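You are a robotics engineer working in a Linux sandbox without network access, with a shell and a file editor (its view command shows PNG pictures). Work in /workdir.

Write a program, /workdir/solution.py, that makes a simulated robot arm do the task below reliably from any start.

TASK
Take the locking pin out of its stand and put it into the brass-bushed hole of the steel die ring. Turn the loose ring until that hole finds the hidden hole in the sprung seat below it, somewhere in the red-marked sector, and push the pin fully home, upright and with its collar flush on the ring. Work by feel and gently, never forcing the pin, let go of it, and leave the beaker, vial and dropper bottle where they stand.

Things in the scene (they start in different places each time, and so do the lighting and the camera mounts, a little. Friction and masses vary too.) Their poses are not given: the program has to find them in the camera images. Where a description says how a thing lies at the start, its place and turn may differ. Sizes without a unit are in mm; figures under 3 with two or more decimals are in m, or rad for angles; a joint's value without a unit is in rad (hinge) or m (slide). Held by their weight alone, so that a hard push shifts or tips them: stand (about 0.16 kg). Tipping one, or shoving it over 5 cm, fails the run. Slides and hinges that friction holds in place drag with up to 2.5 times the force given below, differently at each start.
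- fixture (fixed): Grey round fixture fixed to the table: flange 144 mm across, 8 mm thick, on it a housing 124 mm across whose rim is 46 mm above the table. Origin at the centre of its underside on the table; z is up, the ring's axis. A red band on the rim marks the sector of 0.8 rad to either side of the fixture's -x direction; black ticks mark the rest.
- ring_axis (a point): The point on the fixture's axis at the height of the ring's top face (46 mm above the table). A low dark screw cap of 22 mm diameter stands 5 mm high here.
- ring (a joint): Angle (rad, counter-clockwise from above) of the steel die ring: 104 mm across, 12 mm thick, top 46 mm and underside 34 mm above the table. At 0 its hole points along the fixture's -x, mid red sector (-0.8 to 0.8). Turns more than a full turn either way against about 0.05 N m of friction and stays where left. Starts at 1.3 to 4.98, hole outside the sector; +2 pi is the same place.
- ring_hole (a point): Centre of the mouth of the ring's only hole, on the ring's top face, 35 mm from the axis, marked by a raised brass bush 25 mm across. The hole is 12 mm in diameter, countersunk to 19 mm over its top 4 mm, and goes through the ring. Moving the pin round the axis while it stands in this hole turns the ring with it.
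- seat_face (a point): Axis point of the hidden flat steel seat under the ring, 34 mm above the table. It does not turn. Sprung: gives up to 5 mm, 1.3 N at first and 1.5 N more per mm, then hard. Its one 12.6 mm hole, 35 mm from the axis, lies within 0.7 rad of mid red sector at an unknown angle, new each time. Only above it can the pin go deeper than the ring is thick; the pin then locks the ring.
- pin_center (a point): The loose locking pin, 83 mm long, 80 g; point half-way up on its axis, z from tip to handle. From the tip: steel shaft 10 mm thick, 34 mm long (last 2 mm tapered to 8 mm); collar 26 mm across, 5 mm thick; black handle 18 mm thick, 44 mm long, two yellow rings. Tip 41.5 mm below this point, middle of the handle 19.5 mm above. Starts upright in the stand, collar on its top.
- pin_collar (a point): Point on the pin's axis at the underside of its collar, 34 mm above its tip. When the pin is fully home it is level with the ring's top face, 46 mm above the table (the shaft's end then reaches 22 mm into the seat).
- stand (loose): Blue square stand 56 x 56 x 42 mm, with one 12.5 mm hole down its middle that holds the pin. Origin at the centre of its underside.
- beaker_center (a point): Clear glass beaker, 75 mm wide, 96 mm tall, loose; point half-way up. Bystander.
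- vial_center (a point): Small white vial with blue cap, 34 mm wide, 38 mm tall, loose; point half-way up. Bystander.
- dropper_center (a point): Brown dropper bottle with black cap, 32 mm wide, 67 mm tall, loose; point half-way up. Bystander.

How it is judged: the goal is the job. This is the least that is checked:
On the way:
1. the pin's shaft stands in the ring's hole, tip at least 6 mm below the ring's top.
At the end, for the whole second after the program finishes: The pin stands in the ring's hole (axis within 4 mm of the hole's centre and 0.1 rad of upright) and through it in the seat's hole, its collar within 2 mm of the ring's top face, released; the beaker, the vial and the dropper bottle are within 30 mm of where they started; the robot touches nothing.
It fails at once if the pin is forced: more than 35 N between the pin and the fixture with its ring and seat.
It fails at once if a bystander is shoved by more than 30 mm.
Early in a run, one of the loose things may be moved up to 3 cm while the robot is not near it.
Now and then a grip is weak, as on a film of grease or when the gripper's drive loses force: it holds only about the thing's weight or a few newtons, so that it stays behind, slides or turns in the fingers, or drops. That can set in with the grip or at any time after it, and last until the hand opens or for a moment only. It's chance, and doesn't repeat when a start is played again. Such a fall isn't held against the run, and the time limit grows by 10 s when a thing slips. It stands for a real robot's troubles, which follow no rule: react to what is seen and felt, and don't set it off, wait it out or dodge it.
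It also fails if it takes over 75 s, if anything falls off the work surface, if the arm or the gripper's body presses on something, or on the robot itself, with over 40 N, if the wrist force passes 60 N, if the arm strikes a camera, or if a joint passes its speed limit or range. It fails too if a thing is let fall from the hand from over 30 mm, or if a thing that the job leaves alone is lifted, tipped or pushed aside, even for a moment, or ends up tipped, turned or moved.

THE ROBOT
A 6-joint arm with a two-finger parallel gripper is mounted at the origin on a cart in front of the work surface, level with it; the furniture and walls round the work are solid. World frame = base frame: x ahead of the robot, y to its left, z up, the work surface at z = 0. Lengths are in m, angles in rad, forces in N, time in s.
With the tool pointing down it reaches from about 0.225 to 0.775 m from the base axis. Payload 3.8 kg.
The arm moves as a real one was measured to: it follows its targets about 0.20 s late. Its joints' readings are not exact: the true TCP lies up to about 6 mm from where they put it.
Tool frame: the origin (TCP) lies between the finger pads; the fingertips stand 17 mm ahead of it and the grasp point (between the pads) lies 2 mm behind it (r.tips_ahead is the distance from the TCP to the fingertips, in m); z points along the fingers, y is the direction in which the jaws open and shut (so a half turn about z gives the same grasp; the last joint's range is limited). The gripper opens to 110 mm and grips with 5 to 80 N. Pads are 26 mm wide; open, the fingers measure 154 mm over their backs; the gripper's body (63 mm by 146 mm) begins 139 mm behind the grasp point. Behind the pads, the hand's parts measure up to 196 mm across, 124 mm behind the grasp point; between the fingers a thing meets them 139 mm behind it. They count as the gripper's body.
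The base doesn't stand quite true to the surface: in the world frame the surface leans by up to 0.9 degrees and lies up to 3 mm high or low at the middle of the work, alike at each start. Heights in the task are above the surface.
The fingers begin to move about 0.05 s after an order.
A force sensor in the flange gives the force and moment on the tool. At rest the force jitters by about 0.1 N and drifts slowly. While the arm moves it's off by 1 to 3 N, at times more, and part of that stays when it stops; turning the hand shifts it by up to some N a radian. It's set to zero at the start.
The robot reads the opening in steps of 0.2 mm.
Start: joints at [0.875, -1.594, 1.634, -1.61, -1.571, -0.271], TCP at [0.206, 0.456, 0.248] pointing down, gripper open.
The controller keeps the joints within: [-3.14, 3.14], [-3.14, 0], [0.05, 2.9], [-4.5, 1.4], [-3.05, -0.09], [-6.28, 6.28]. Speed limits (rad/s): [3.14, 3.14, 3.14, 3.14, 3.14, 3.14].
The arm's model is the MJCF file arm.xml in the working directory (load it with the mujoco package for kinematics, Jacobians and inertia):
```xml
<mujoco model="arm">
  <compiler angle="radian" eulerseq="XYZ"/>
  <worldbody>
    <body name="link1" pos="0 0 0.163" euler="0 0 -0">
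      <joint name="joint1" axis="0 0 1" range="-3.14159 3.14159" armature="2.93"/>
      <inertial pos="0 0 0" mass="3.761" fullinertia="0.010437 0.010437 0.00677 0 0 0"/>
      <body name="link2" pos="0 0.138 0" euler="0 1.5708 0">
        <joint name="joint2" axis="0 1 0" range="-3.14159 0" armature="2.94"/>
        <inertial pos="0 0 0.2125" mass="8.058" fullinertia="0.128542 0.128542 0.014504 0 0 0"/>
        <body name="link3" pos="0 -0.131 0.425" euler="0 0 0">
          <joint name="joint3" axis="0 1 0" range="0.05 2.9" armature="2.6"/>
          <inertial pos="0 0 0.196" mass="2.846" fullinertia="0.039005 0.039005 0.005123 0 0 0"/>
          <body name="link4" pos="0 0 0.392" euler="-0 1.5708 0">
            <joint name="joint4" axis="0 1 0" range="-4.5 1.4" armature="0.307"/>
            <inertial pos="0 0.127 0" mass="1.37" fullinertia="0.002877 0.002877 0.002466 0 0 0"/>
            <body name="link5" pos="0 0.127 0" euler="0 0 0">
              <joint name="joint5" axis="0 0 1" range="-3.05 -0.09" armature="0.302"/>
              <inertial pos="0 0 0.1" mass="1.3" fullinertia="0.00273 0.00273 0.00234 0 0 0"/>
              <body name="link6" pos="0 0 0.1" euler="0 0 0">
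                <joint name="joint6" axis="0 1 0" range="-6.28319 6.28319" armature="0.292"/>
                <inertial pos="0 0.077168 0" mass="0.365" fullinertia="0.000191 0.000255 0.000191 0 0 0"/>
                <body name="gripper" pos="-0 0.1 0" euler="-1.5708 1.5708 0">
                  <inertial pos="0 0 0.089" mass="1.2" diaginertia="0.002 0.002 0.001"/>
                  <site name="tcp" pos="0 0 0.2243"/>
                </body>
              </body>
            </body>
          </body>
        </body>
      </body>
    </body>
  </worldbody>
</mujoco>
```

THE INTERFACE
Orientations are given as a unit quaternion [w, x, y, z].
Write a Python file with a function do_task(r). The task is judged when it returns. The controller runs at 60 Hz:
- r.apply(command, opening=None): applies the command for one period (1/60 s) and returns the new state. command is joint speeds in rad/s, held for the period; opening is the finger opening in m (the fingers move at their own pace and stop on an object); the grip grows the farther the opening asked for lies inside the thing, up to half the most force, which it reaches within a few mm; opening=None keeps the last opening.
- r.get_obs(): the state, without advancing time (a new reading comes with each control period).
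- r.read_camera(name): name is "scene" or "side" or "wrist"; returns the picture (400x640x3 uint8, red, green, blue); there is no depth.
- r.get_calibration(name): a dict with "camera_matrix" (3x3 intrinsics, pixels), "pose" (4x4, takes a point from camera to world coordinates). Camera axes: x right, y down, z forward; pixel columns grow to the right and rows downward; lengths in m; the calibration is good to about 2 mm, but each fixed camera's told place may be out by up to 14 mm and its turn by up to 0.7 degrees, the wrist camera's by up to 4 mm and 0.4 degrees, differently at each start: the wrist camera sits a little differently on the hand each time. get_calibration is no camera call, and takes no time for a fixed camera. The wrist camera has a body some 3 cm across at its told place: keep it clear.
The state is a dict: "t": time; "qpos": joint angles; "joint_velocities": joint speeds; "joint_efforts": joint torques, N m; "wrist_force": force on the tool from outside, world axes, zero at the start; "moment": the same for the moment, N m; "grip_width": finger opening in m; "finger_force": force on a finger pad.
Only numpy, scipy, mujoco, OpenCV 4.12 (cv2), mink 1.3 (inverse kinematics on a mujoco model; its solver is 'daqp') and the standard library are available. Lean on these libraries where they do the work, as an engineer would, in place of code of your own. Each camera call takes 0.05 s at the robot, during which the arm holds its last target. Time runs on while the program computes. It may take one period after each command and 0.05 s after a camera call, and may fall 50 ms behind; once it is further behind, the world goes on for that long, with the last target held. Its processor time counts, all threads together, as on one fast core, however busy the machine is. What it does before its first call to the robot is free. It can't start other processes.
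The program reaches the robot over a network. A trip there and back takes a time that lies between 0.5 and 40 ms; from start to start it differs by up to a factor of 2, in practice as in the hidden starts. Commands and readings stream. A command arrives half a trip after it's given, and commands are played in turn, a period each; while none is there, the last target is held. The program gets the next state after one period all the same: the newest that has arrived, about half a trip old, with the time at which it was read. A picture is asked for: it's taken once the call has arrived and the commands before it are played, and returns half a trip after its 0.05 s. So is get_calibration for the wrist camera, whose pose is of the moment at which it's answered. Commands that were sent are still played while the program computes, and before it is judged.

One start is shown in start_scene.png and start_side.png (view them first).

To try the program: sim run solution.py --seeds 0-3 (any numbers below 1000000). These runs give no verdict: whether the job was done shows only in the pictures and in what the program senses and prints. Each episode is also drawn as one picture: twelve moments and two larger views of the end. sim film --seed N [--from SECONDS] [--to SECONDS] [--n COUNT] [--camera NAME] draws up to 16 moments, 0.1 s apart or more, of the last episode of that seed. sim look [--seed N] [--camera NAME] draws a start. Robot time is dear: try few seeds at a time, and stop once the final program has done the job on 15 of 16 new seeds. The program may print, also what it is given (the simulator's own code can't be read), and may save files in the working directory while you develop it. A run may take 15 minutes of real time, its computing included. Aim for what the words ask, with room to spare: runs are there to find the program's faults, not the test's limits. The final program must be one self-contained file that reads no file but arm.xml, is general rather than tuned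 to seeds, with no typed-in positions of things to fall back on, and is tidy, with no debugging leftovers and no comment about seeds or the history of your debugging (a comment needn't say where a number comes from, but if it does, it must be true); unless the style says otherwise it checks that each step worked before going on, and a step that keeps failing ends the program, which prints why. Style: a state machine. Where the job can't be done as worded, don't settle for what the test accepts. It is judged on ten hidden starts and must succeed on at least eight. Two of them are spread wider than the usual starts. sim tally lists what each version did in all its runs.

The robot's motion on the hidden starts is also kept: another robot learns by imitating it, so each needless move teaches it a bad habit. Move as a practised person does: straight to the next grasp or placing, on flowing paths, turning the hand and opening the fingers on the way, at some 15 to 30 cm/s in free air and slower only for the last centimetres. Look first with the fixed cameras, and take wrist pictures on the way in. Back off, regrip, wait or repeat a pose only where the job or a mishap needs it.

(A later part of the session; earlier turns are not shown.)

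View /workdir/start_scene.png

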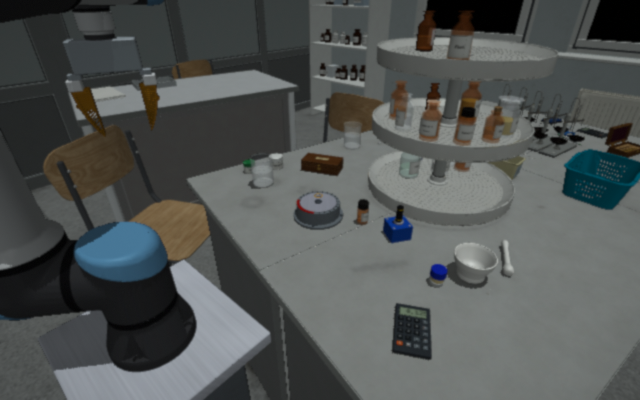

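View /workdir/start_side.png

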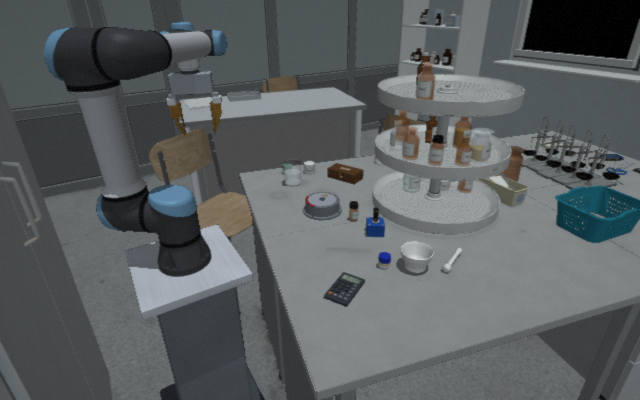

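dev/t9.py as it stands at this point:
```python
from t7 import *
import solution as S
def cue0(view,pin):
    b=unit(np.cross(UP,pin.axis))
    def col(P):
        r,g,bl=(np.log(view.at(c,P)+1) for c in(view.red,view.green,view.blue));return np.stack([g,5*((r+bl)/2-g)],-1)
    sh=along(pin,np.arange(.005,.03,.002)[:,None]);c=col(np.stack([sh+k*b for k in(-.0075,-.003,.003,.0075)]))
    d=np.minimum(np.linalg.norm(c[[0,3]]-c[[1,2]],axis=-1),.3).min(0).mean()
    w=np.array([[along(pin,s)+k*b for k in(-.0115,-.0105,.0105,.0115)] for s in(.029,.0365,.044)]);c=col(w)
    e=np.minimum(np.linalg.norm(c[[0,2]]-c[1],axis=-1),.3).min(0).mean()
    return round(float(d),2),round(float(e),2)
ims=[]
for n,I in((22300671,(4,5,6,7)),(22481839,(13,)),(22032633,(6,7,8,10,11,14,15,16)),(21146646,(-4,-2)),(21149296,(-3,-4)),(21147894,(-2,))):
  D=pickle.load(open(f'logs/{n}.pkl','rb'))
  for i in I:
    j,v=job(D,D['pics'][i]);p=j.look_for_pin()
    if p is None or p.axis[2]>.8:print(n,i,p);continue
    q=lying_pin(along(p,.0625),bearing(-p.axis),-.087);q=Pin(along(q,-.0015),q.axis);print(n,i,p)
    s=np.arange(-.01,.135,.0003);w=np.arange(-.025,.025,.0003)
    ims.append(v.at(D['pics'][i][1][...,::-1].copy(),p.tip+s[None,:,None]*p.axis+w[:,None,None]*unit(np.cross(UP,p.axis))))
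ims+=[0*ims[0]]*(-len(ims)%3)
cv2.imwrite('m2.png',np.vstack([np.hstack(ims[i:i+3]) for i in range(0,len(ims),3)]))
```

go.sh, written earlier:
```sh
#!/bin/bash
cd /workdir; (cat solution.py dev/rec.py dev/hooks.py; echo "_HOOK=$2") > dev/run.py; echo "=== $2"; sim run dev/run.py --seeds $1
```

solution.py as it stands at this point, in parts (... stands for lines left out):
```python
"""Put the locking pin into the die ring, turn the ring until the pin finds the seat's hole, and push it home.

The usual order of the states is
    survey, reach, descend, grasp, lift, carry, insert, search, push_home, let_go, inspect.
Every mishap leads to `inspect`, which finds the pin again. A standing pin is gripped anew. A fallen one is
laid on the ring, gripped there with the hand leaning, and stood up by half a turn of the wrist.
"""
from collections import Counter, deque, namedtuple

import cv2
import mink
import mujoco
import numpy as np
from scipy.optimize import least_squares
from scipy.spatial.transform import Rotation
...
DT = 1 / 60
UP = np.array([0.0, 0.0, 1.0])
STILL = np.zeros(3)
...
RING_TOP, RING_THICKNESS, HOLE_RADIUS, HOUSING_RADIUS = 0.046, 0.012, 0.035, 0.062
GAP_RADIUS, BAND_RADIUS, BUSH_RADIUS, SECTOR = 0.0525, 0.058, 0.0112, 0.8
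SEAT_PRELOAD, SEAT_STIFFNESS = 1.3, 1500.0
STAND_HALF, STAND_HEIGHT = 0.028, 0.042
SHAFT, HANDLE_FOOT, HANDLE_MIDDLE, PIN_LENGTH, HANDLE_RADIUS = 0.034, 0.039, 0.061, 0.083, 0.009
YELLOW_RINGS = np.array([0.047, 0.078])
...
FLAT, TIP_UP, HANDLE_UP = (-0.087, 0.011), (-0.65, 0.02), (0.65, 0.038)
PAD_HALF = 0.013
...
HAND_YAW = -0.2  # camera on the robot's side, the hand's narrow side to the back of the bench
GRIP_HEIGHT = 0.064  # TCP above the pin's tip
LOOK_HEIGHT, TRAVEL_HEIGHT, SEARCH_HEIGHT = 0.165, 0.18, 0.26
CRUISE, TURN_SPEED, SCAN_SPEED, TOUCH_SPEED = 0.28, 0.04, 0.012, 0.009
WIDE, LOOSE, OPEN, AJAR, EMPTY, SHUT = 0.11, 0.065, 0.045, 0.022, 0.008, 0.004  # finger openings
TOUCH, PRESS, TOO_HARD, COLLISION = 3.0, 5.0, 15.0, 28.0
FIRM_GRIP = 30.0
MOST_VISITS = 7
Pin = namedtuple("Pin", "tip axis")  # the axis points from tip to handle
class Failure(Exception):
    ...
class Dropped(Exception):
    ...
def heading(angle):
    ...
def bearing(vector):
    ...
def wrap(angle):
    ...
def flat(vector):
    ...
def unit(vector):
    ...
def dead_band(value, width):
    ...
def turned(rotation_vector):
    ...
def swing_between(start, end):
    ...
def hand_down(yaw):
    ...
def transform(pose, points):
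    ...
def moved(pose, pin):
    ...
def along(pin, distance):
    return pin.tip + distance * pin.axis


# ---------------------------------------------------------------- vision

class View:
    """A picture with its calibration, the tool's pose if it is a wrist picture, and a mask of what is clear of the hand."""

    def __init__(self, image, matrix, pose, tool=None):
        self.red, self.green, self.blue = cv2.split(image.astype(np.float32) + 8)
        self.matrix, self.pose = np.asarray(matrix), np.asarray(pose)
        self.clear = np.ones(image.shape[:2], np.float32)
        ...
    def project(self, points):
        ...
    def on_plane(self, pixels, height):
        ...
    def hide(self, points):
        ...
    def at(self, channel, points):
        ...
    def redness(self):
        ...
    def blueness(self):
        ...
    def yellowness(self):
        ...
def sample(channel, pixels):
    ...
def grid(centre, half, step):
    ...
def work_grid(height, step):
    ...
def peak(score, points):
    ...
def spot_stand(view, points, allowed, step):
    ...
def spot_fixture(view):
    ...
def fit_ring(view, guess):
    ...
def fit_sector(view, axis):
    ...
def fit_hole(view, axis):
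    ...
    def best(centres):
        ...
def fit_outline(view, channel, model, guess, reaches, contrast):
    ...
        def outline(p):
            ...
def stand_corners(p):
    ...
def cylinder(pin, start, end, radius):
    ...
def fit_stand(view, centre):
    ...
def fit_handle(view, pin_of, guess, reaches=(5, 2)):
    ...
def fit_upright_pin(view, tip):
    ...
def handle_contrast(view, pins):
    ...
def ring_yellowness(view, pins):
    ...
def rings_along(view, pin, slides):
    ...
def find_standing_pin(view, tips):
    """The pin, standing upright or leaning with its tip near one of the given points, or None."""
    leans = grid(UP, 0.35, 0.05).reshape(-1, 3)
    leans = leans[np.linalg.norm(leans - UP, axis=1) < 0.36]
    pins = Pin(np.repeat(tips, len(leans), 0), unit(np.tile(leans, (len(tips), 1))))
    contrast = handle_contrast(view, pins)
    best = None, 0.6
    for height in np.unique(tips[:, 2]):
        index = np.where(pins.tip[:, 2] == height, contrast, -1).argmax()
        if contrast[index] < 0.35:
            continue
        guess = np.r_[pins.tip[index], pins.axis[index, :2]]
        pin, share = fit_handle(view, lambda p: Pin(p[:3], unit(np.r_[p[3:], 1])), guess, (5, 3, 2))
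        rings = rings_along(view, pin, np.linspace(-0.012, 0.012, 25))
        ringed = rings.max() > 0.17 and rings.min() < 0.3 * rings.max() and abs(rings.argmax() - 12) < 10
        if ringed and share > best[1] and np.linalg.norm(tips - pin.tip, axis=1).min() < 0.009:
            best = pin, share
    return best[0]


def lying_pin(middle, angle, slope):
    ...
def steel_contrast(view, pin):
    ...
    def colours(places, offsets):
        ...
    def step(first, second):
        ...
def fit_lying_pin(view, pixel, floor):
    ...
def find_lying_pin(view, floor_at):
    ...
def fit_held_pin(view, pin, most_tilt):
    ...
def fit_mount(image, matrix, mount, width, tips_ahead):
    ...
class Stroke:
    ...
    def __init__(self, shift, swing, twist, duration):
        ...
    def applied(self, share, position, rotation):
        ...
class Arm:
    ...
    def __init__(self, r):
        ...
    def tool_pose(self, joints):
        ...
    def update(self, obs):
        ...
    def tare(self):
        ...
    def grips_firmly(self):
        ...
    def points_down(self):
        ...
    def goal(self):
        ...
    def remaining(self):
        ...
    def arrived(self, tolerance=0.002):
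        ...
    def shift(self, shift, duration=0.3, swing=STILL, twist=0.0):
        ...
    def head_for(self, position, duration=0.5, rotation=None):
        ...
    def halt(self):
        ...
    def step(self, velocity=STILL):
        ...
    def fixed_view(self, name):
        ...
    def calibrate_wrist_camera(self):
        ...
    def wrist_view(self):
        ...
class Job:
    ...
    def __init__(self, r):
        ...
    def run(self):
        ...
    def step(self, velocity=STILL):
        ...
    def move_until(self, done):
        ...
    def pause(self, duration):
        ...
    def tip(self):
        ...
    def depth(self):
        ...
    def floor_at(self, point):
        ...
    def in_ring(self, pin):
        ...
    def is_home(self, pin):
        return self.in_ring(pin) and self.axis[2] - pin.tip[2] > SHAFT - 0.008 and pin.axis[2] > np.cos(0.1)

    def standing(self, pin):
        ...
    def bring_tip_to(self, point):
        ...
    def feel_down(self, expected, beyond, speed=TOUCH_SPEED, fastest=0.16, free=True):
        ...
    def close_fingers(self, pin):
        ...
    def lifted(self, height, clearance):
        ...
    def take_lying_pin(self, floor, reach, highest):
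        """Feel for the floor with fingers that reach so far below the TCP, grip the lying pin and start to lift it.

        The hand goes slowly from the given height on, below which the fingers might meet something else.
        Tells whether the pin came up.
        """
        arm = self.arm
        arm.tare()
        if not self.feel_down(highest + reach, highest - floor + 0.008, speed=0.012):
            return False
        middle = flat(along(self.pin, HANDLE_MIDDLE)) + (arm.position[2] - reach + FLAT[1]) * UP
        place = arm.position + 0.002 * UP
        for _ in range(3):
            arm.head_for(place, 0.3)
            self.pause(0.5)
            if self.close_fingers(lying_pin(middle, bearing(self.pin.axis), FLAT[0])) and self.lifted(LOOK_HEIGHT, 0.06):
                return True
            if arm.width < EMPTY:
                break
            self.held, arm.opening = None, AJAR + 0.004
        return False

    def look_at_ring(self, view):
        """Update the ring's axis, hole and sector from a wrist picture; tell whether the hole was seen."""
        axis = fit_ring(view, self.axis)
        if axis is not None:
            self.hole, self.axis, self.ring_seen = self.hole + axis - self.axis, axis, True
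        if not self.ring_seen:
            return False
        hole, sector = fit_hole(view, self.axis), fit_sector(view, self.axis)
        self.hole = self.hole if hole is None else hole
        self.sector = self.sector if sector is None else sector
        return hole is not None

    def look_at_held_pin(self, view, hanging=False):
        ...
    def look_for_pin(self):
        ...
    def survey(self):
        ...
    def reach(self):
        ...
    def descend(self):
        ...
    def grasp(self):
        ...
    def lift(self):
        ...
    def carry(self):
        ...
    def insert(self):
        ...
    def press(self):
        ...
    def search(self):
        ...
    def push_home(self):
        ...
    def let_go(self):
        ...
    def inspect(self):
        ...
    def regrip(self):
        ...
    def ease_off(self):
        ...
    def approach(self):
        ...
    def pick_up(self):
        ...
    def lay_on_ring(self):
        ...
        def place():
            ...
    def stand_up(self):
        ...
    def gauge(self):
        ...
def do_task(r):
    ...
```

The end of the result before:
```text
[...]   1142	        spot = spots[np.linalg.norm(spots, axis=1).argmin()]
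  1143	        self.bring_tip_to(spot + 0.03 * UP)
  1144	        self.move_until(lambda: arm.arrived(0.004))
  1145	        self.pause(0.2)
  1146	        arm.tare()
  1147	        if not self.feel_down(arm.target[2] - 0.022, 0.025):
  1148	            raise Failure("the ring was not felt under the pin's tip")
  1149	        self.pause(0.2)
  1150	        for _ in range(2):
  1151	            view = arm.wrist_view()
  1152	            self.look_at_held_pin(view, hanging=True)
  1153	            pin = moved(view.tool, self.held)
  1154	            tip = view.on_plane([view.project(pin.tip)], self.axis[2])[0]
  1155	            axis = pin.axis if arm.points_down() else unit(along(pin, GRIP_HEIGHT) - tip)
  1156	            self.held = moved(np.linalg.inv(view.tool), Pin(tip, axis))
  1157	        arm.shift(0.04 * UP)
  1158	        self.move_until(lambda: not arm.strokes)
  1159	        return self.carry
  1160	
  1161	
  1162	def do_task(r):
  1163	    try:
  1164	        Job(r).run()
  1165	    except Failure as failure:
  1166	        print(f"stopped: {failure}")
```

```bash
cd /workdir && sed -n 300,362p solution.py; cat dev/go.sh dev/t7.py dev/t8.py dev/ed.py; ls dev/logs | wc -l; sim tally | tail -30
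```

```text
def cylinder(pin, start, end, radius):
    """Points on both end circles of a cylinder round the pin's axis."""
    circle = radius * heading(np.arange(24) * np.pi / 12) @ turned(swing_between(UP, pin.axis)).T
    return np.vstack([along(pin, start) + circle, along(pin, end) + circle])


def fit_stand(view, centre):
    """Centre of the stand's underside, starting from its rough centre, or None."""
    channel = -view.blueness()
    turns = np.arange(12) * np.pi / 24
    tops = np.array([stand_corners(np.r_[centre[:2], 0, turn])[4:] for turn in turns])
    fill = sum(view.at(channel, centre + k * (tops - centre)).sum(1) for k in (0.7, 0.8, 0.9))
    fit, share = fit_outline(view, channel, stand_corners, [*centre[:2], 0, turns[fill.argmin()]], (9, 4, 2), 0.15)
    return fit[:3] if share > 0.45 and abs(fit[2]) < 0.02 else None


def fit_handle(view, pin_of, guess, reaches=(5, 2)):
    """Fit the black handle of the pin that pin_of(parameters) gives. Returns the pin and the share that matched."""
    fit, share = fit_outline(view, np.log(view.blue),
                             lambda p: cylinder(pin_of(p), HANDLE_FOOT, PIN_LENGTH, HANDLE_RADIUS), guess, reaches, 0.3)
    return pin_of(fit), share


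def fit_upright_pin(view, tip):
    """The upright pin whose tip is near the given point and at its height, or None."""
    pin, share = fit_handle(view, lambda p: Pin(np.r_[p, tip[2]], UP), tip[:2], (6, 2))
    return pin if share > 0.5 else None


def handle_contrast(view, pins):
    """For many candidate pins at once: how much darker each handle is than its surroundings."""
    foot, top = view.project(along(pins, HANDLE_FOOT)), view.project(along(pins, PIN_LENGTH))
    sight = along(pins, HANDLE_MIDDLE) - view.pose[:3, 3]
    radius = view.matrix[0, 0] * HANDLE_RADIUS / (sight @ view.pose[:3, 2:3])
    bulge = radius * abs((unit(sight) * pins.axis).sum(1, keepdims=True))
    lengthwise = unit(top - foot)
    across = lengthwise @ np.array([[0, 1], [-1, 0]])
    edges = [(foot + k * (top - foot) + side * radius * across, side * across)
             for k in (0.1, 0.5, 0.9) for side in (-1, 1)]
    edges += [(end + way * 0.87 * bulge * lengthwise + side * radius * across, way * lengthwise)
              for end, way in ((foot, -1), (top, 1)) for side in (-0.5, 0.5)]
    pixels, normals = (np.stack(part, 1) for part in zip(*edges))
    light = np.log(view.blue)
    steps = sample(light, pixels + 3 * normals) - sample(light, pixels - 3 * normals)
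    return (np.clip(steps, -0.3, 0.7) * sample(view.clear, pixels)).mean(1)


def ring_yellowness(view, pins):
    """For many candidate pins at once: the yellowness where the fainter of the handle's rings should appear."""
    sight = view.pose[:3, 3] - along(pins, HANDLE_MIDDLE)
    across = unit(np.cross(pins.axis, sight))
    facing = np.cross(across, pins.axis)
    points = np.stack([along(pins, place) + 0.93 * HANDLE_RADIUS * (np.cos(turn) * facing + np.sin(turn) * across)
                       for place in YELLOW_RINGS for turn in (-0.3, 0, 0.3)], 1)
    return view.at(view.yellowness() * view.clear, points).reshape(-1, 2, 3).mean(2).min(1)


def rings_along(view, pin, slides):
    """ring_yellowness for one pin slid along its axis by each of the given distances."""
    return ring_yellowness(view, Pin(along(pin, slides[:, None]), np.tile(pin.axis, (len(slides), 1))))


def find_standing_pin(view, tips):
#!/bin/bash
cd /workdir; (sed "${3:-}" solution.py; cat dev/rec.py dev/hooks.py; echo "_HOOK=$2") > dev/run.py; echo "=== $2"; sim run dev/run.py --seeds $1
from t5 import *
def job(D,p):
    j=Job.__new__(Job);j.sector=None;vars(j).update(D['st']);v=mk(p[1],D['K'],D['mount'],p[2:4])
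    class A: wrist_view=lambda s:v
    j.arm=A();return j,v
if __name__=='__main__':
  for n in(21146646,21149296,21147894):
    D=pickle.load(open(f'logs/{n}.pkl','rb'))
    for i in(-4,-3,-2):
        j,v=job(D,D['pics'][i]);t=time.time();print(n,i,j.look_for_pin(),time.time()-t)
  for n in(20828659,20841824,20826106):
    D=pickle.load(open(f'logs/{n}.pkl','rb'))
    for i in(2,3,-1):
        j,v=job(D,D['pics'][i]);t=time.time();print(n,i,j.look_for_pin(),j.axis,time.time()-t)
    for i in(4,5,6):
        j,v=job(D,D['pics'][i]);t=time.time();print(fit_held_pin(v,moved(v.tool,Pin(j.tip_in_hand,-UP)))[:2],time.time()-t)
from t7 import *
import solution as S
src=open('../solution.py').read().replace("        if ringed and","        print('   st',contrast[index],share,pin,np.linalg.norm(tips - pin.tip, axis=1).min().round(4),rings[::2].round(2))\n        if ringed and")
exec(src,vars(S))
for n,I in((22393735,(2,3,-1)),(24874885,(2,3,-1)),(24784295,(2,)),(25896064,(-1,)),(26560727,(-1,))):
  D=pickle.load(open(f'logs/{n}.pkl','rb'))
  for i in I:
    j,v=job(D,D['pics'][i]);j.ring_seen=False;print(n,i,S.Job.look_for_pin(j))
D=pickle.load(open(f'logs/26408571.pkl','rb'));print(D['st'])
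for i in range(4,len(D['pics'])):
    j,v=job(D,D['pics'][i]);a=fit_ring(v,j.axis);print(i,v.tool[:3,3],v.tool[:3,2],a,fit_hole(v,j.axis),fit_sector(v,j.axis))
s=open('/workdir/solution.py').read()
def rep(a,b):
    global s
    assert s.count(a)==1,a
    s=s.replace(a,b);open('/workdir/solution.py','w').write(s)
def cut(a,b,new):
    global s
    s=s[:s.index(a)]+new+s[s.index(b):];open('/workdir/solution.py','w').write(s)
31
versions 1-19: 24 runs
version 20, dev/run.py: 1 runs, on seeds 16; peak wrist force 30 N, highest fall 31 mm, largest shift of a thing to be left alone 0 mm
version 21, dev/run.py: 1 runs, on seeds 13; peak wrist force 7 N, highest fall 0 mm, largest shift of a thing to be left alone 0 mm
version 22, dev/run.py: 1 runs, on seeds 15; peak wrist force 8 N, highest fall 0 mm, largest shift of a thing to be left alone 0 mm
version 23, dev/run.py: 1 runs, on seeds 16; peak wrist force 30 N, highest fall 28 mm, largest shift of a thing to be left alone 0 mm
version 24, dev/run.py: 1 runs, on seeds 17; peak wrist force 8 N, highest fall 0 mm, largest shift of a thing to be left alone 0 mm
version 25, dev/run.py: 2 runs, on seeds 111,125; peak wrist force 8 N, highest fall 0 mm, largest shift of a thing to be left alone 0 mm
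version 26, dev/run.py: 1 runs, on seeds 114; peak wrist force 66 N, highest fall 40 mm, largest shift of a thing to be left alone 0 mm
version 27, dev/run.py: 1 runs, on seeds 107; peak wrist force 3 N, highest fall 76 mm, largest shift of a thing to be left alone 0 mm
version 28, dev/run.py: 1 runs, on seeds 107; peak wrist force 14 N, highest fall 96 mm, largest shift of a thing to be left alone 0 mm
version 29, dev/run.py: 1 runs, on seeds 120; peak wrist force 13 N, highest fall 122 mm, largest shift of a thing to be left alone 0 mm
version 30, dev/run.py: 1 runs, on seeds 120; peak wrist force 12 N, highest fall 90 mm, largest shift of a thing to be left alone 0 mm
version 31, dev/run.py: 1 runs, on seeds 8; peak wrist force 14 N, highest fall 76 mm, largest shift of a thing to be left alone 0 mm
The program as it stands hasn't run.
```

```bash
cd /workdir/dev && cat > e.py <<'EOF'
from ed import *
rep('''        axis = fit_ring(view, self.axis)
''','''        axis = fit_ring(view, self.axis) if self.arm.points_down() else None  # its gap shows only from above
''')
rep('''rings.max() > 0.17 and rings.min()''','''rings.max() > 0.08 and rings.min()''')
rep('''axis=1).min() < 0.009:''','''axis=1).min() < 0.011:''')
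rep('''pin.axis[2] > np.cos(0.1)''','''pin.axis[2] > np.cos(0.15)''')
rep('''    """A picture with its calibration, the tool's pose if it is a wrist picture, and a mask of what is clear of the hand."""''',
'''    """A picture with its calibration, a mask of what is clear of the hand and, for a wrist picture, the tool's pose."""''')
EOF
python e.py; cd ..; awk 'length>120{print FILENAME":"FNR": "$0}' solution.py; cat dev/t5.py dev/rec.py dev/hooks.py; ls -t dev/logs
```

```text
solution.py:417:             pin, share = fit_handle(view, lambda p: lying_pin(np.r_[p[:2], middle[2]], p[2], slope), [*middle[:2], angle])
solution.py:607:         profile = (inner, 0.018), (outer + 0.004, 0.018), (outer + 0.026, -0.03), (outer + 0.05, -0.125), (inner, -0.125)
solution.py:766:             if self.close_fingers(lying_pin(middle, bearing(self.pin.axis), FLAT[0])) and self.lifted(LOOK_HEIGHT, 0.06):
solution.py:799:             print(f"         the pin's tip is {1000 * np.linalg.norm(pin.tip - expected.tip):.0f} mm off in the fingers")
solution.py:1120:         """Grip the pin again with the hand leaning over its handle's end; half a turn of the wrist then stands it up."""
import sys;sys.path.insert(0,'..')
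from solution import *
import pickle,glob,time
np.set_printoptions(precision=4,suppress=True,linewidth=170)
m=mujoco.MjModel.from_xml_path('../arm.xml');d=mujoco.MjData(m)
def fk(q):
    d.qpos[:]=q;mujoco.mj_kinematics(m,d);T=np.eye(4);T[:3,:3]=d.site_xmat[0].reshape(3,3);T[:3,3]=d.site_xpos[0];return T
def mk(im,K,mount,o):
    class R:
        def read_camera(s,n):return im
        n=0
        def get_obs(s):s.n+=1;return o[min(s.n-1,1)]
    a=Arm.__new__(Arm);a.r=R();a.measured=mink.Configuration(m);a.forces=deque();a.bias=0;a.update(o[0]);a.matrix=K;a.mount=mount
    return a.wrist_view()
if __name__=='__main__':
  out=[]
  for n,f in enumerate(sorted(glob.glob('p1_*'))):
    pics,log,mount=pickle.load(open(f,'rb'))
    for i in(0,1):
        t=time.time();v=View(pics[i][1],pics[i][2]['camera_matrix'],pics[i][2]['pose']);r=spot_fixture(v);s=spot_stand(v,*work_grid(.021,.004),.004);print(r,s,time.time()-t)
        if i==0:c0,s0=r[0],s
    K=pics[2][2]['camera_matrix'];m2=fit_mount(pics[2][1],K,mount,.1104,.017);print((m2-mount)[:3,3])
    for i in (8,9,10,11):
        t=time.time();v=mk(pics[i][1],K,m2,pics[i][3:5]);s=fit_stand(v,s0)
        print(i,s,None if s is None else fit_upright_pin(v,s+.008*UP),time.time()-t)
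    out.append((pics[11][1]*(.6+.4*v.clear[...,None]))[...,::-1])
    for i in (6,14,15,16,17):
        t=time.time();v=mk(pics[i][1],K,m2,pics[i][3:5]);a=fit_ring(v,c0)
        print(i,a,None if a is None else (fit_hole(v,a),fit_sector(v,a)),time.time()-t)
  cv2.imwrite('m.png',np.hstack(out))
  for i in range(3,15):
    v=View(cv2.imread(f'../pics/look_{i}.png')[...,::-1],pics[0][2]['camera_matrix'],pics[0][2]['pose']);r=spot_fixture(v);print(i,r,bearing(r[1]-r[0]))

import pickle as _pk, time as _tm, traceback as _tb
class _Rec:
    def __init__(s,r): s.r=r; s.log=[]; s.pics=[]; s.tips_ahead=r.tips_ahead; s.job=None; s.hook=None
    def get_obs(s): return s.r.get_obs()
    def get_calibration(s,n): return s.r.get_calibration(n)
    def read_camera(s,n):
        o=s.r.get_obs(); im=s.r.read_camera(n); s.pics.append((n,im,o,s.r.get_obs(),None if n=='wrist' else s.r.get_calibration(n))); return im
    def apply(s,c,opening=None):
        if s.hook: opening=s.hook(s,opening)
        if s.job.arm.time>73: raise Failure("test over")
        o=s.r.apply(c,opening); s.log.append((o,s.job.arm.target.copy(),opening)); return o
_HOOK=None
def do_task(r):
    np.set_printoptions(precision=4,suppress=True)
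    x=_Rec(r); x.hook=_HOOK; x.job=Job(x)
    try: x.job.run()
    except Failure as f: print('stopped:',f)
    except Exception: print(_tb.format_exc())
    st={k:v for k,v in vars(x.job).items() if isinstance(v,(np.ndarray,float,int))}
    name='dev/logs/%d.pkl'%(_tm.time_ns()//10**6%10**8); print(name)
    _pk.dump(dict(log=x.log,pics=x.pics,mount=x.job.arm.mount,K=x.job.arm.matrix,st=st),open(name,'wb'))
import sys as _sys
_since={}
def _in(s,name):
    f=_sys._getframe()
    while f:
        if f.f_code.co_name==name: _since.setdefault(name,s.job.arm.time);break
        f=f.f_back
    return s.job.arm.time-_since.get(name,1e9)
def drop(state,after,dur=.15,o=.03):
    def h(s,opening): return o if after<_in(s,state)<after+dur and opening<.01 else opening
    return h
def weak(state,after,o):
    done=[]
    def h(s,opening):
        if _in(s,state)>after and not done:
            if opening>.02: done.append(1)
            else: return o
        return opening
    return h
def miss(dx,dy):
    old=Job.look_at_ring
    def f(self,view):
        r=old(self,view)
        if r:self.hole=self.hole+[dx,dy,0]
        return r
    Job.look_at_ring=f
def grease(state,after,o):
    w=weak(state,after,o);old=Arm.update
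    def up(self,obs):
        obs=dict(obs)
        if self.opening is not None and self.opening<.01 and obs['finger_force']>.05 and state in _since: obs['finger_force']=40.
        old(self,obs)
    Arm.update=up
    return w
26560727.pkl
26408571.pkl
25896064.pkl
25594905.pkl
25479764.pkl
25409915.pkl
24950805.pkl
24874885.pkl
24784295.pkl
24703329.pkl
24472387.pkl
24039399.pkl
23890214.pkl
23641200.pkl
23557240.pkl
23381378.pkl
23309569.pkl
23095083.pkl
22962152.pkl
22481839.pkl
22393735.pkl
22300671.pkl
22032633.pkl
21816531.pkl
21680527.pkl
21149296.pkl
21147894.pkl
21146646.pkl
20841824.pkl
20828659.pkl
20826106.pkl
```

```bash
cd /workdir/dev && cat > e.py <<'EOF'
from ed import *
rep('''            pin, share = fit_handle(view, lambda p: lying_pin(np.r_[p[:2], middle[2]], p[2], slope), [*middle[:2], angle])
''','''            guess = [*middle[:2], angle]
            pin, share = fit_handle(view, lambda p: lying_pin(np.r_[p[:2], middle[2]], p[2], slope), guess)
''')
rep('''        profile = (inner, 0.018), (outer + 0.004, 0.018), (outer + 0.026, -0.03), (outer + 0.05, -0.125), (inner, -0.125)
''','''        profile = [(inner, 0.018), (outer + 0.004, 0.018), (outer + 0.026, -0.03), (outer + 0.05, -0.125),
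                   (inner, -0.125)]
''')
rep('''            if self.close_fingers(lying_pin(middle, bearing(self.pin.axis), FLAT[0])) and self.lifted(LOOK_HEIGHT, 0.06):
''','''            if self.close_fingers(pin) and self.lifted(LOOK_HEIGHT, 0.06):
''')
rep('''        place = arm.position + 0.002 * UP
''','''        pin, place = lying_pin(middle, bearing(self.pin.axis), FLAT[0]), arm.position + 0.002 * UP
''')
rep('''            print(f"         the pin's tip is {1000 * np.linalg.norm(pin.tip - expected.tip):.0f} mm off in the fingers")
''','''            print(f"         the pin's tip has shifted by {1000 * np.linalg.norm(pin.tip - expected.tip):.0f} mm")
''')
rep('''"""Grip the pin again with the hand leaning over its handle's end; half a turn of the wrist then stands it up."""''',
'''"""Grip the pin again with the hand leaning over its handle's end, and stand it up by half a wrist turn."""''')
rep('''Every mishap leads to `inspect`, which finds the pin again. A standing pin is gripped anew. A fallen one is
laid on the ring, gripped there with the hand leaning, and stood up by half a turn of the wrist.
''','''When the grip gives way, the pin is stood in the stand or in the ring and gripped anew (ease_off, regrip).
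A dropped pin is looked for (inspect, approach). If it lies, it is laid on the ring, gripped there with the hand
leaning and stood up by half a turn of the wrist (pick_up, lay_on_ring, stand_up); then its tip is found by touch (gauge).
''')
rep('''leaning and stood up by half a turn of the wrist (pick_up, lay_on_ring, stand_up); then its tip is found by touch (gauge).
''','''leaning and stood up by half a turn of the wrist (pick_up, lay_on_ring, stand_up). Where the tip's place in the
hand is in doubt, it is found by touching the ring's face (gauge).
''')
rep("carry, insert, search, push_home","carry, insert, press, search, push_home")
EOF
python e.py; awk 'length>120{print FILENAME":"FNR": "$0}' ../solution.py
sed -i 's/class A: wrist_view=lambda s:v/class A:\n        wrist_view=lambda s:v\n        points_down=lambda s:v.tool[2,2]<-.85/' t7.py
cat > t8.py <<'EOF'
from t7 import *
for f in sorted(glob.glob('logs/*.pkl')):
  D=pickle.load(open(f,'rb'))
  W=[i for i,p in enumerate(D['pics']) if p[0]=='wrist']
  out=[]
  for i in (W[1],W[-1]):
    j,v=job(D,D['pics'][i]);j.ring_seen=True
    try:
        p=j.look_for_pin()
        out.append('None' if p is None else f"{p.tip} tilt {np.arccos(p.axis[2]):.2f} home={j.is_home(p)}")
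    except Exception as e: out.append(repr(e))
  print(f,round(D['log'][-1][0]['t'],1),' | '.join(out))
EOF
python t8.py
```

```text
logs/20826106.pkl 16.8 [ 0.3793 -0.1917 -0.0012] tilt 0.02 home=False | [0.4975 0.0969 0.0059] tilt 0.02 home=True
logs/20828659.pkl 18.2 [ 0.5703 -0.1752 -0.0004] tilt 0.02 home=False | [0.365  0.1377 0.0083] tilt 0.02 home=True
logs/20841824.pkl 18.9 [ 0.5498 -0.2012 -0.0098] tilt 0.03 home=False | [0.4899 0.0335 0.0049] tilt 0.03 home=True
logs/21146646.pkl 9.5 [ 0.5365 -0.1241 -0.    ] tilt 0.02 home=False | [0.5271 0.0098 0.0118] tilt 1.66 home=False
logs/21147894.pkl 9.8 [ 0.4501 -0.2315 -0.0038] tilt 0.02 home=False | [ 0.4693 -0.0999  0.012 ] tilt 1.66 home=False
logs/21149296.pkl 10.1 [ 0.4581 -0.3148 -0.0053] tilt 0.02 home=False | [ 0.503  -0.1898  0.0074] tilt 1.66 home=False
logs/21680527.pkl 15.6 [ 0.4397 -0.2185  0.0006] tilt 0.03 home=False | [0.4093 0.1724 0.0095] tilt 0.02 home=True
logs/21816531.pkl 23.8 [ 0.3879 -0.2488 -0.0072] tilt 0.02 home=False | None
logs/22032633.pkl 53.6 [ 0.4754 -0.1231 -0.    ] tilt 0.02 home=False | None
logs/22300671.pkl 24.2 [ 0.3878 -0.2485 -0.0074] tilt 0.02 home=False | [ 0.4121 -0.1038  0.0161] tilt 1.66 home=False
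logs/22393735.pkl 22.6 [ 0.4754 -0.1231 -0.    ] tilt 0.02 home=False | [0.4225 0.1349 0.011 ] tilt 0.01 home=True
logs/22481839.pkl 21.9 [ 0.4323 -0.0679  0.0022] tilt 0.03 home=False | None
logs/22962152.pkl 47.5 [ 0.3878 -0.2485 -0.0074] tilt 0.02 home=False | None
logs/23095083.pkl 28.1 [ 0.4323 -0.0679  0.0022] tilt 0.03 home=False | [0.6004 0.1315 0.0076] tilt 0.03 home=True
logs/23309569.pkl 24.2 None | None
logs/23381378.pkl 19.8 [ 0.5312 -0.1683 -0.0032] tilt 0.02 home=False | [0.3733 0.2261 0.0097] tilt 0.03 home=True
logs/23557240.pkl 36.6 [ 0.4988 -0.1939  0.0002] tilt 0.01 home=False | [0.5156 0.0032 0.004 ] tilt 0.04 home=True
logs/23641200.pkl 18.9 [ 0.5597 -0.0686  0.0013] tilt 0.02 home=False | [0.4214 0.1215 0.0094] tilt 0.02 home=True
logs/23890214.pkl 38.5 None | [0.538  0.0603 0.0078] tilt 0.03 home=True
logs/24039399.pkl 25.3 [ 0.4988 -0.1939  0.0002] tilt 0.01 home=False | None
logs/24472387.pkl 28.3 [ 0.5616 -0.1115  0.0028] tilt 0.02 home=False | None
logs/24703329.pkl 17.5 [ 0.4988 -0.1939  0.0002] tilt 0.01 home=False | [0.5146 0.0112 0.0082] tilt 0.01 home=True
logs/24784295.pkl 19.4 None | [0.444  0.0804 0.0093] tilt 0.03 home=True
logs/24874885.pkl 16.8 [ 0.5616 -0.1115  0.0029] tilt 0.02 home=False | [0.4021 0.2096 0.0114] tilt 0.02 home=True
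logs/24950805.pkl 18.7 [ 0.4354 -0.0639 -0.0007] tilt 0.02 home=False | [0.4382 0.0811 0.0094] tilt 0.03 home=True
logs/25409915.pkl 16.3 [ 0.5732 -0.1052 -0.0011] tilt 0.03 home=False | [0.5735 0.0762 0.0047] tilt 0.03 home=True
logs/25479764.pkl 14.8 [ 0.4306 -0.2393  0.0035] tilt 0.03 home=False | [ 0.5151 -0.0257  0.0097] tilt 0.02 home=True
logs/25594905.pkl 22.6 [ 0.5912 -0.1548 -0.003 ] tilt 0.03 home=False | [0.5784 0.0441 0.015 ] tilt 1.66 home=False
logs/25896064.pkl 70.1 [ 0.5912 -0.1548 -0.003 ] tilt 0.03 home=False | [0.4027 0.1179 0.004 ] tilt 0.04 home=True
logs/26408571.pkl 32.1 None | None
logs/26560727.pkl 36.5 [ 0.3878 -0.2487 -0.0069] tilt 0.02 home=False | [0.4292 0.1256 0.0081] tilt 0.10 home=True
```

```bash
cd /workdir/dev && cat > t9.py <<'EOF'
from t7 import *
import solution as S
src=open('../solution.py').read().replace("        if ringed and","        print('   st',contrast[index].round(2),share,pin,np.linalg.norm(tips - pin.tip, axis=1).min().round(4),rings[::2].round(2))\n        if ringed and")
exec(src,vars(S))
ims=[]
for n,I in((23309569,(2,-1)),(23890214,(2,)),(24784295,(2,)),(26408571,(2,3)),(24472387,(-1,)),(24039399,(-1,))):
  D=pickle.load(open(f'logs/{n}.pkl','rb'))
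  for i in I:
    j,v=job(D,D['pics'][i]);j.ring_seen=True;print(n,i,j.stand,S.Job.look_for_pin(j));ims.append(D['pics'][i][1][...,::-1])
cv2.imwrite('m2.png',np.vstack([np.hstack(ims[k:k+2]) for k in (0,2,4,6)]))
EOF
python t9.py
```

View /workdir/dev/m2.png

```text
   st 0.7 1.0 Pin(tip=array([ 0.4494, -0.2943, -0.0459]), axis=array([0.0236, 0.0007, 0.9997])) 0.0456 [0.17 0.31 0.47 0.59 0.64 0.59 0.35 0.06 0.   0.   0.   0.   0.  ]
23309569 2 [ 0.437  -0.2875 -0.0105] None
   st 0.37 0.6 Pin(tip=array([0.5783, 0.0754, 0.038 ]), axis=array([-0.2954,  0.3158,  0.9017])) 0.022 [0. 0. 0. 0. 0. 0. 0. 0. 0. 0. 0. 0. 0.]
23309569 -1 [ 0.437  -0.2875 -0.0105] None
   st 0.7 1.0 Pin(tip=array([ 0.4497, -0.2942, -0.0473]), axis=array([ 0.0263, -0.0035,  0.9996])) 0.0474 [0.17 0.32 0.46 0.55 0.56 0.48 0.29 0.06 0.01 0.   0.   0.   0.  ]
23890214 2 [ 0.4369 -0.2875 -0.0102] None
   st 0.68 0.97 Pin(tip=array([ 0.4467, -0.2524, -0.0485]), axis=array([0.0354, 0.0053, 0.9994])) 0.0488 [0.03 0.07 0.09 0.11 0.12 0.1  0.05 0.01 0.   0.   0.   0.   0.  ]
24784295 2 [ 0.4359 -0.2459 -0.0094] None
   st 0.7 0.99 Pin(tip=array([ 0.4644, -0.2735, -0.0409]), axis=array([0.0114, 0.0181, 0.9998])) 0.0414 [0.23 0.34 0.44 0.53 0.51 0.39 0.26 0.11 0.   0.01 0.01 0.   0.  ]
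26408571 2 [ 0.4547 -0.2654 -0.0095] None
   st 0.7 1.0 Pin(tip=array([ 0.457 , -0.2648, -0.0008]), axis=array([-0.0335, -0.0002,  0.9994])) 0.0025 [0.04 0.03 0.05 0.17 0.4  0.44 0.24 0.08 0.02 0.04 0.05 0.04 0.  ]
26408571 3 [ 0.4547 -0.2654 -0.0095] Pin(tip=array([ 0.457 , -0.2648, -0.0008]), axis=array([-0.0335, -0.0002,  0.9994]))
   st 0.4 0.29 Pin(tip=array([ 0.43  ,  0.1766, -0.0075]), axis=array([-0.208 , -0.1781,  0.9618])) 0.0318 [0. 0. 0. 0. 0. 0. 0. 0. 0. 0. 0. 0. 0.]
24472387 -1 [ 0.5601 -0.1104 -0.0058] None
   st 0.4 1.0 Pin(tip=array([ 0.5289, -0.0162,  0.0732]), axis=array([-0.1945, -0.133 ,  0.9718])) 0.0423 [0.37 0.38 0.38 0.38 0.38 0.38 0.39 0.39 0.39 0.39 0.39 0.39 0.4 ]
   st 0.4 0.69 Pin(tip=array([ 0.5497,  0.0088, -0.0201]), axis=array([-0.1925, -0.2645,  0.945 ])) 0.0348 [0.07 0.05 0.04 0.03 0.03 0.02 0.01 0.   0.   0.   0.   0.   0.  ]
24039399 -1 [ 0.4963 -0.1927 -0.0045] None
```

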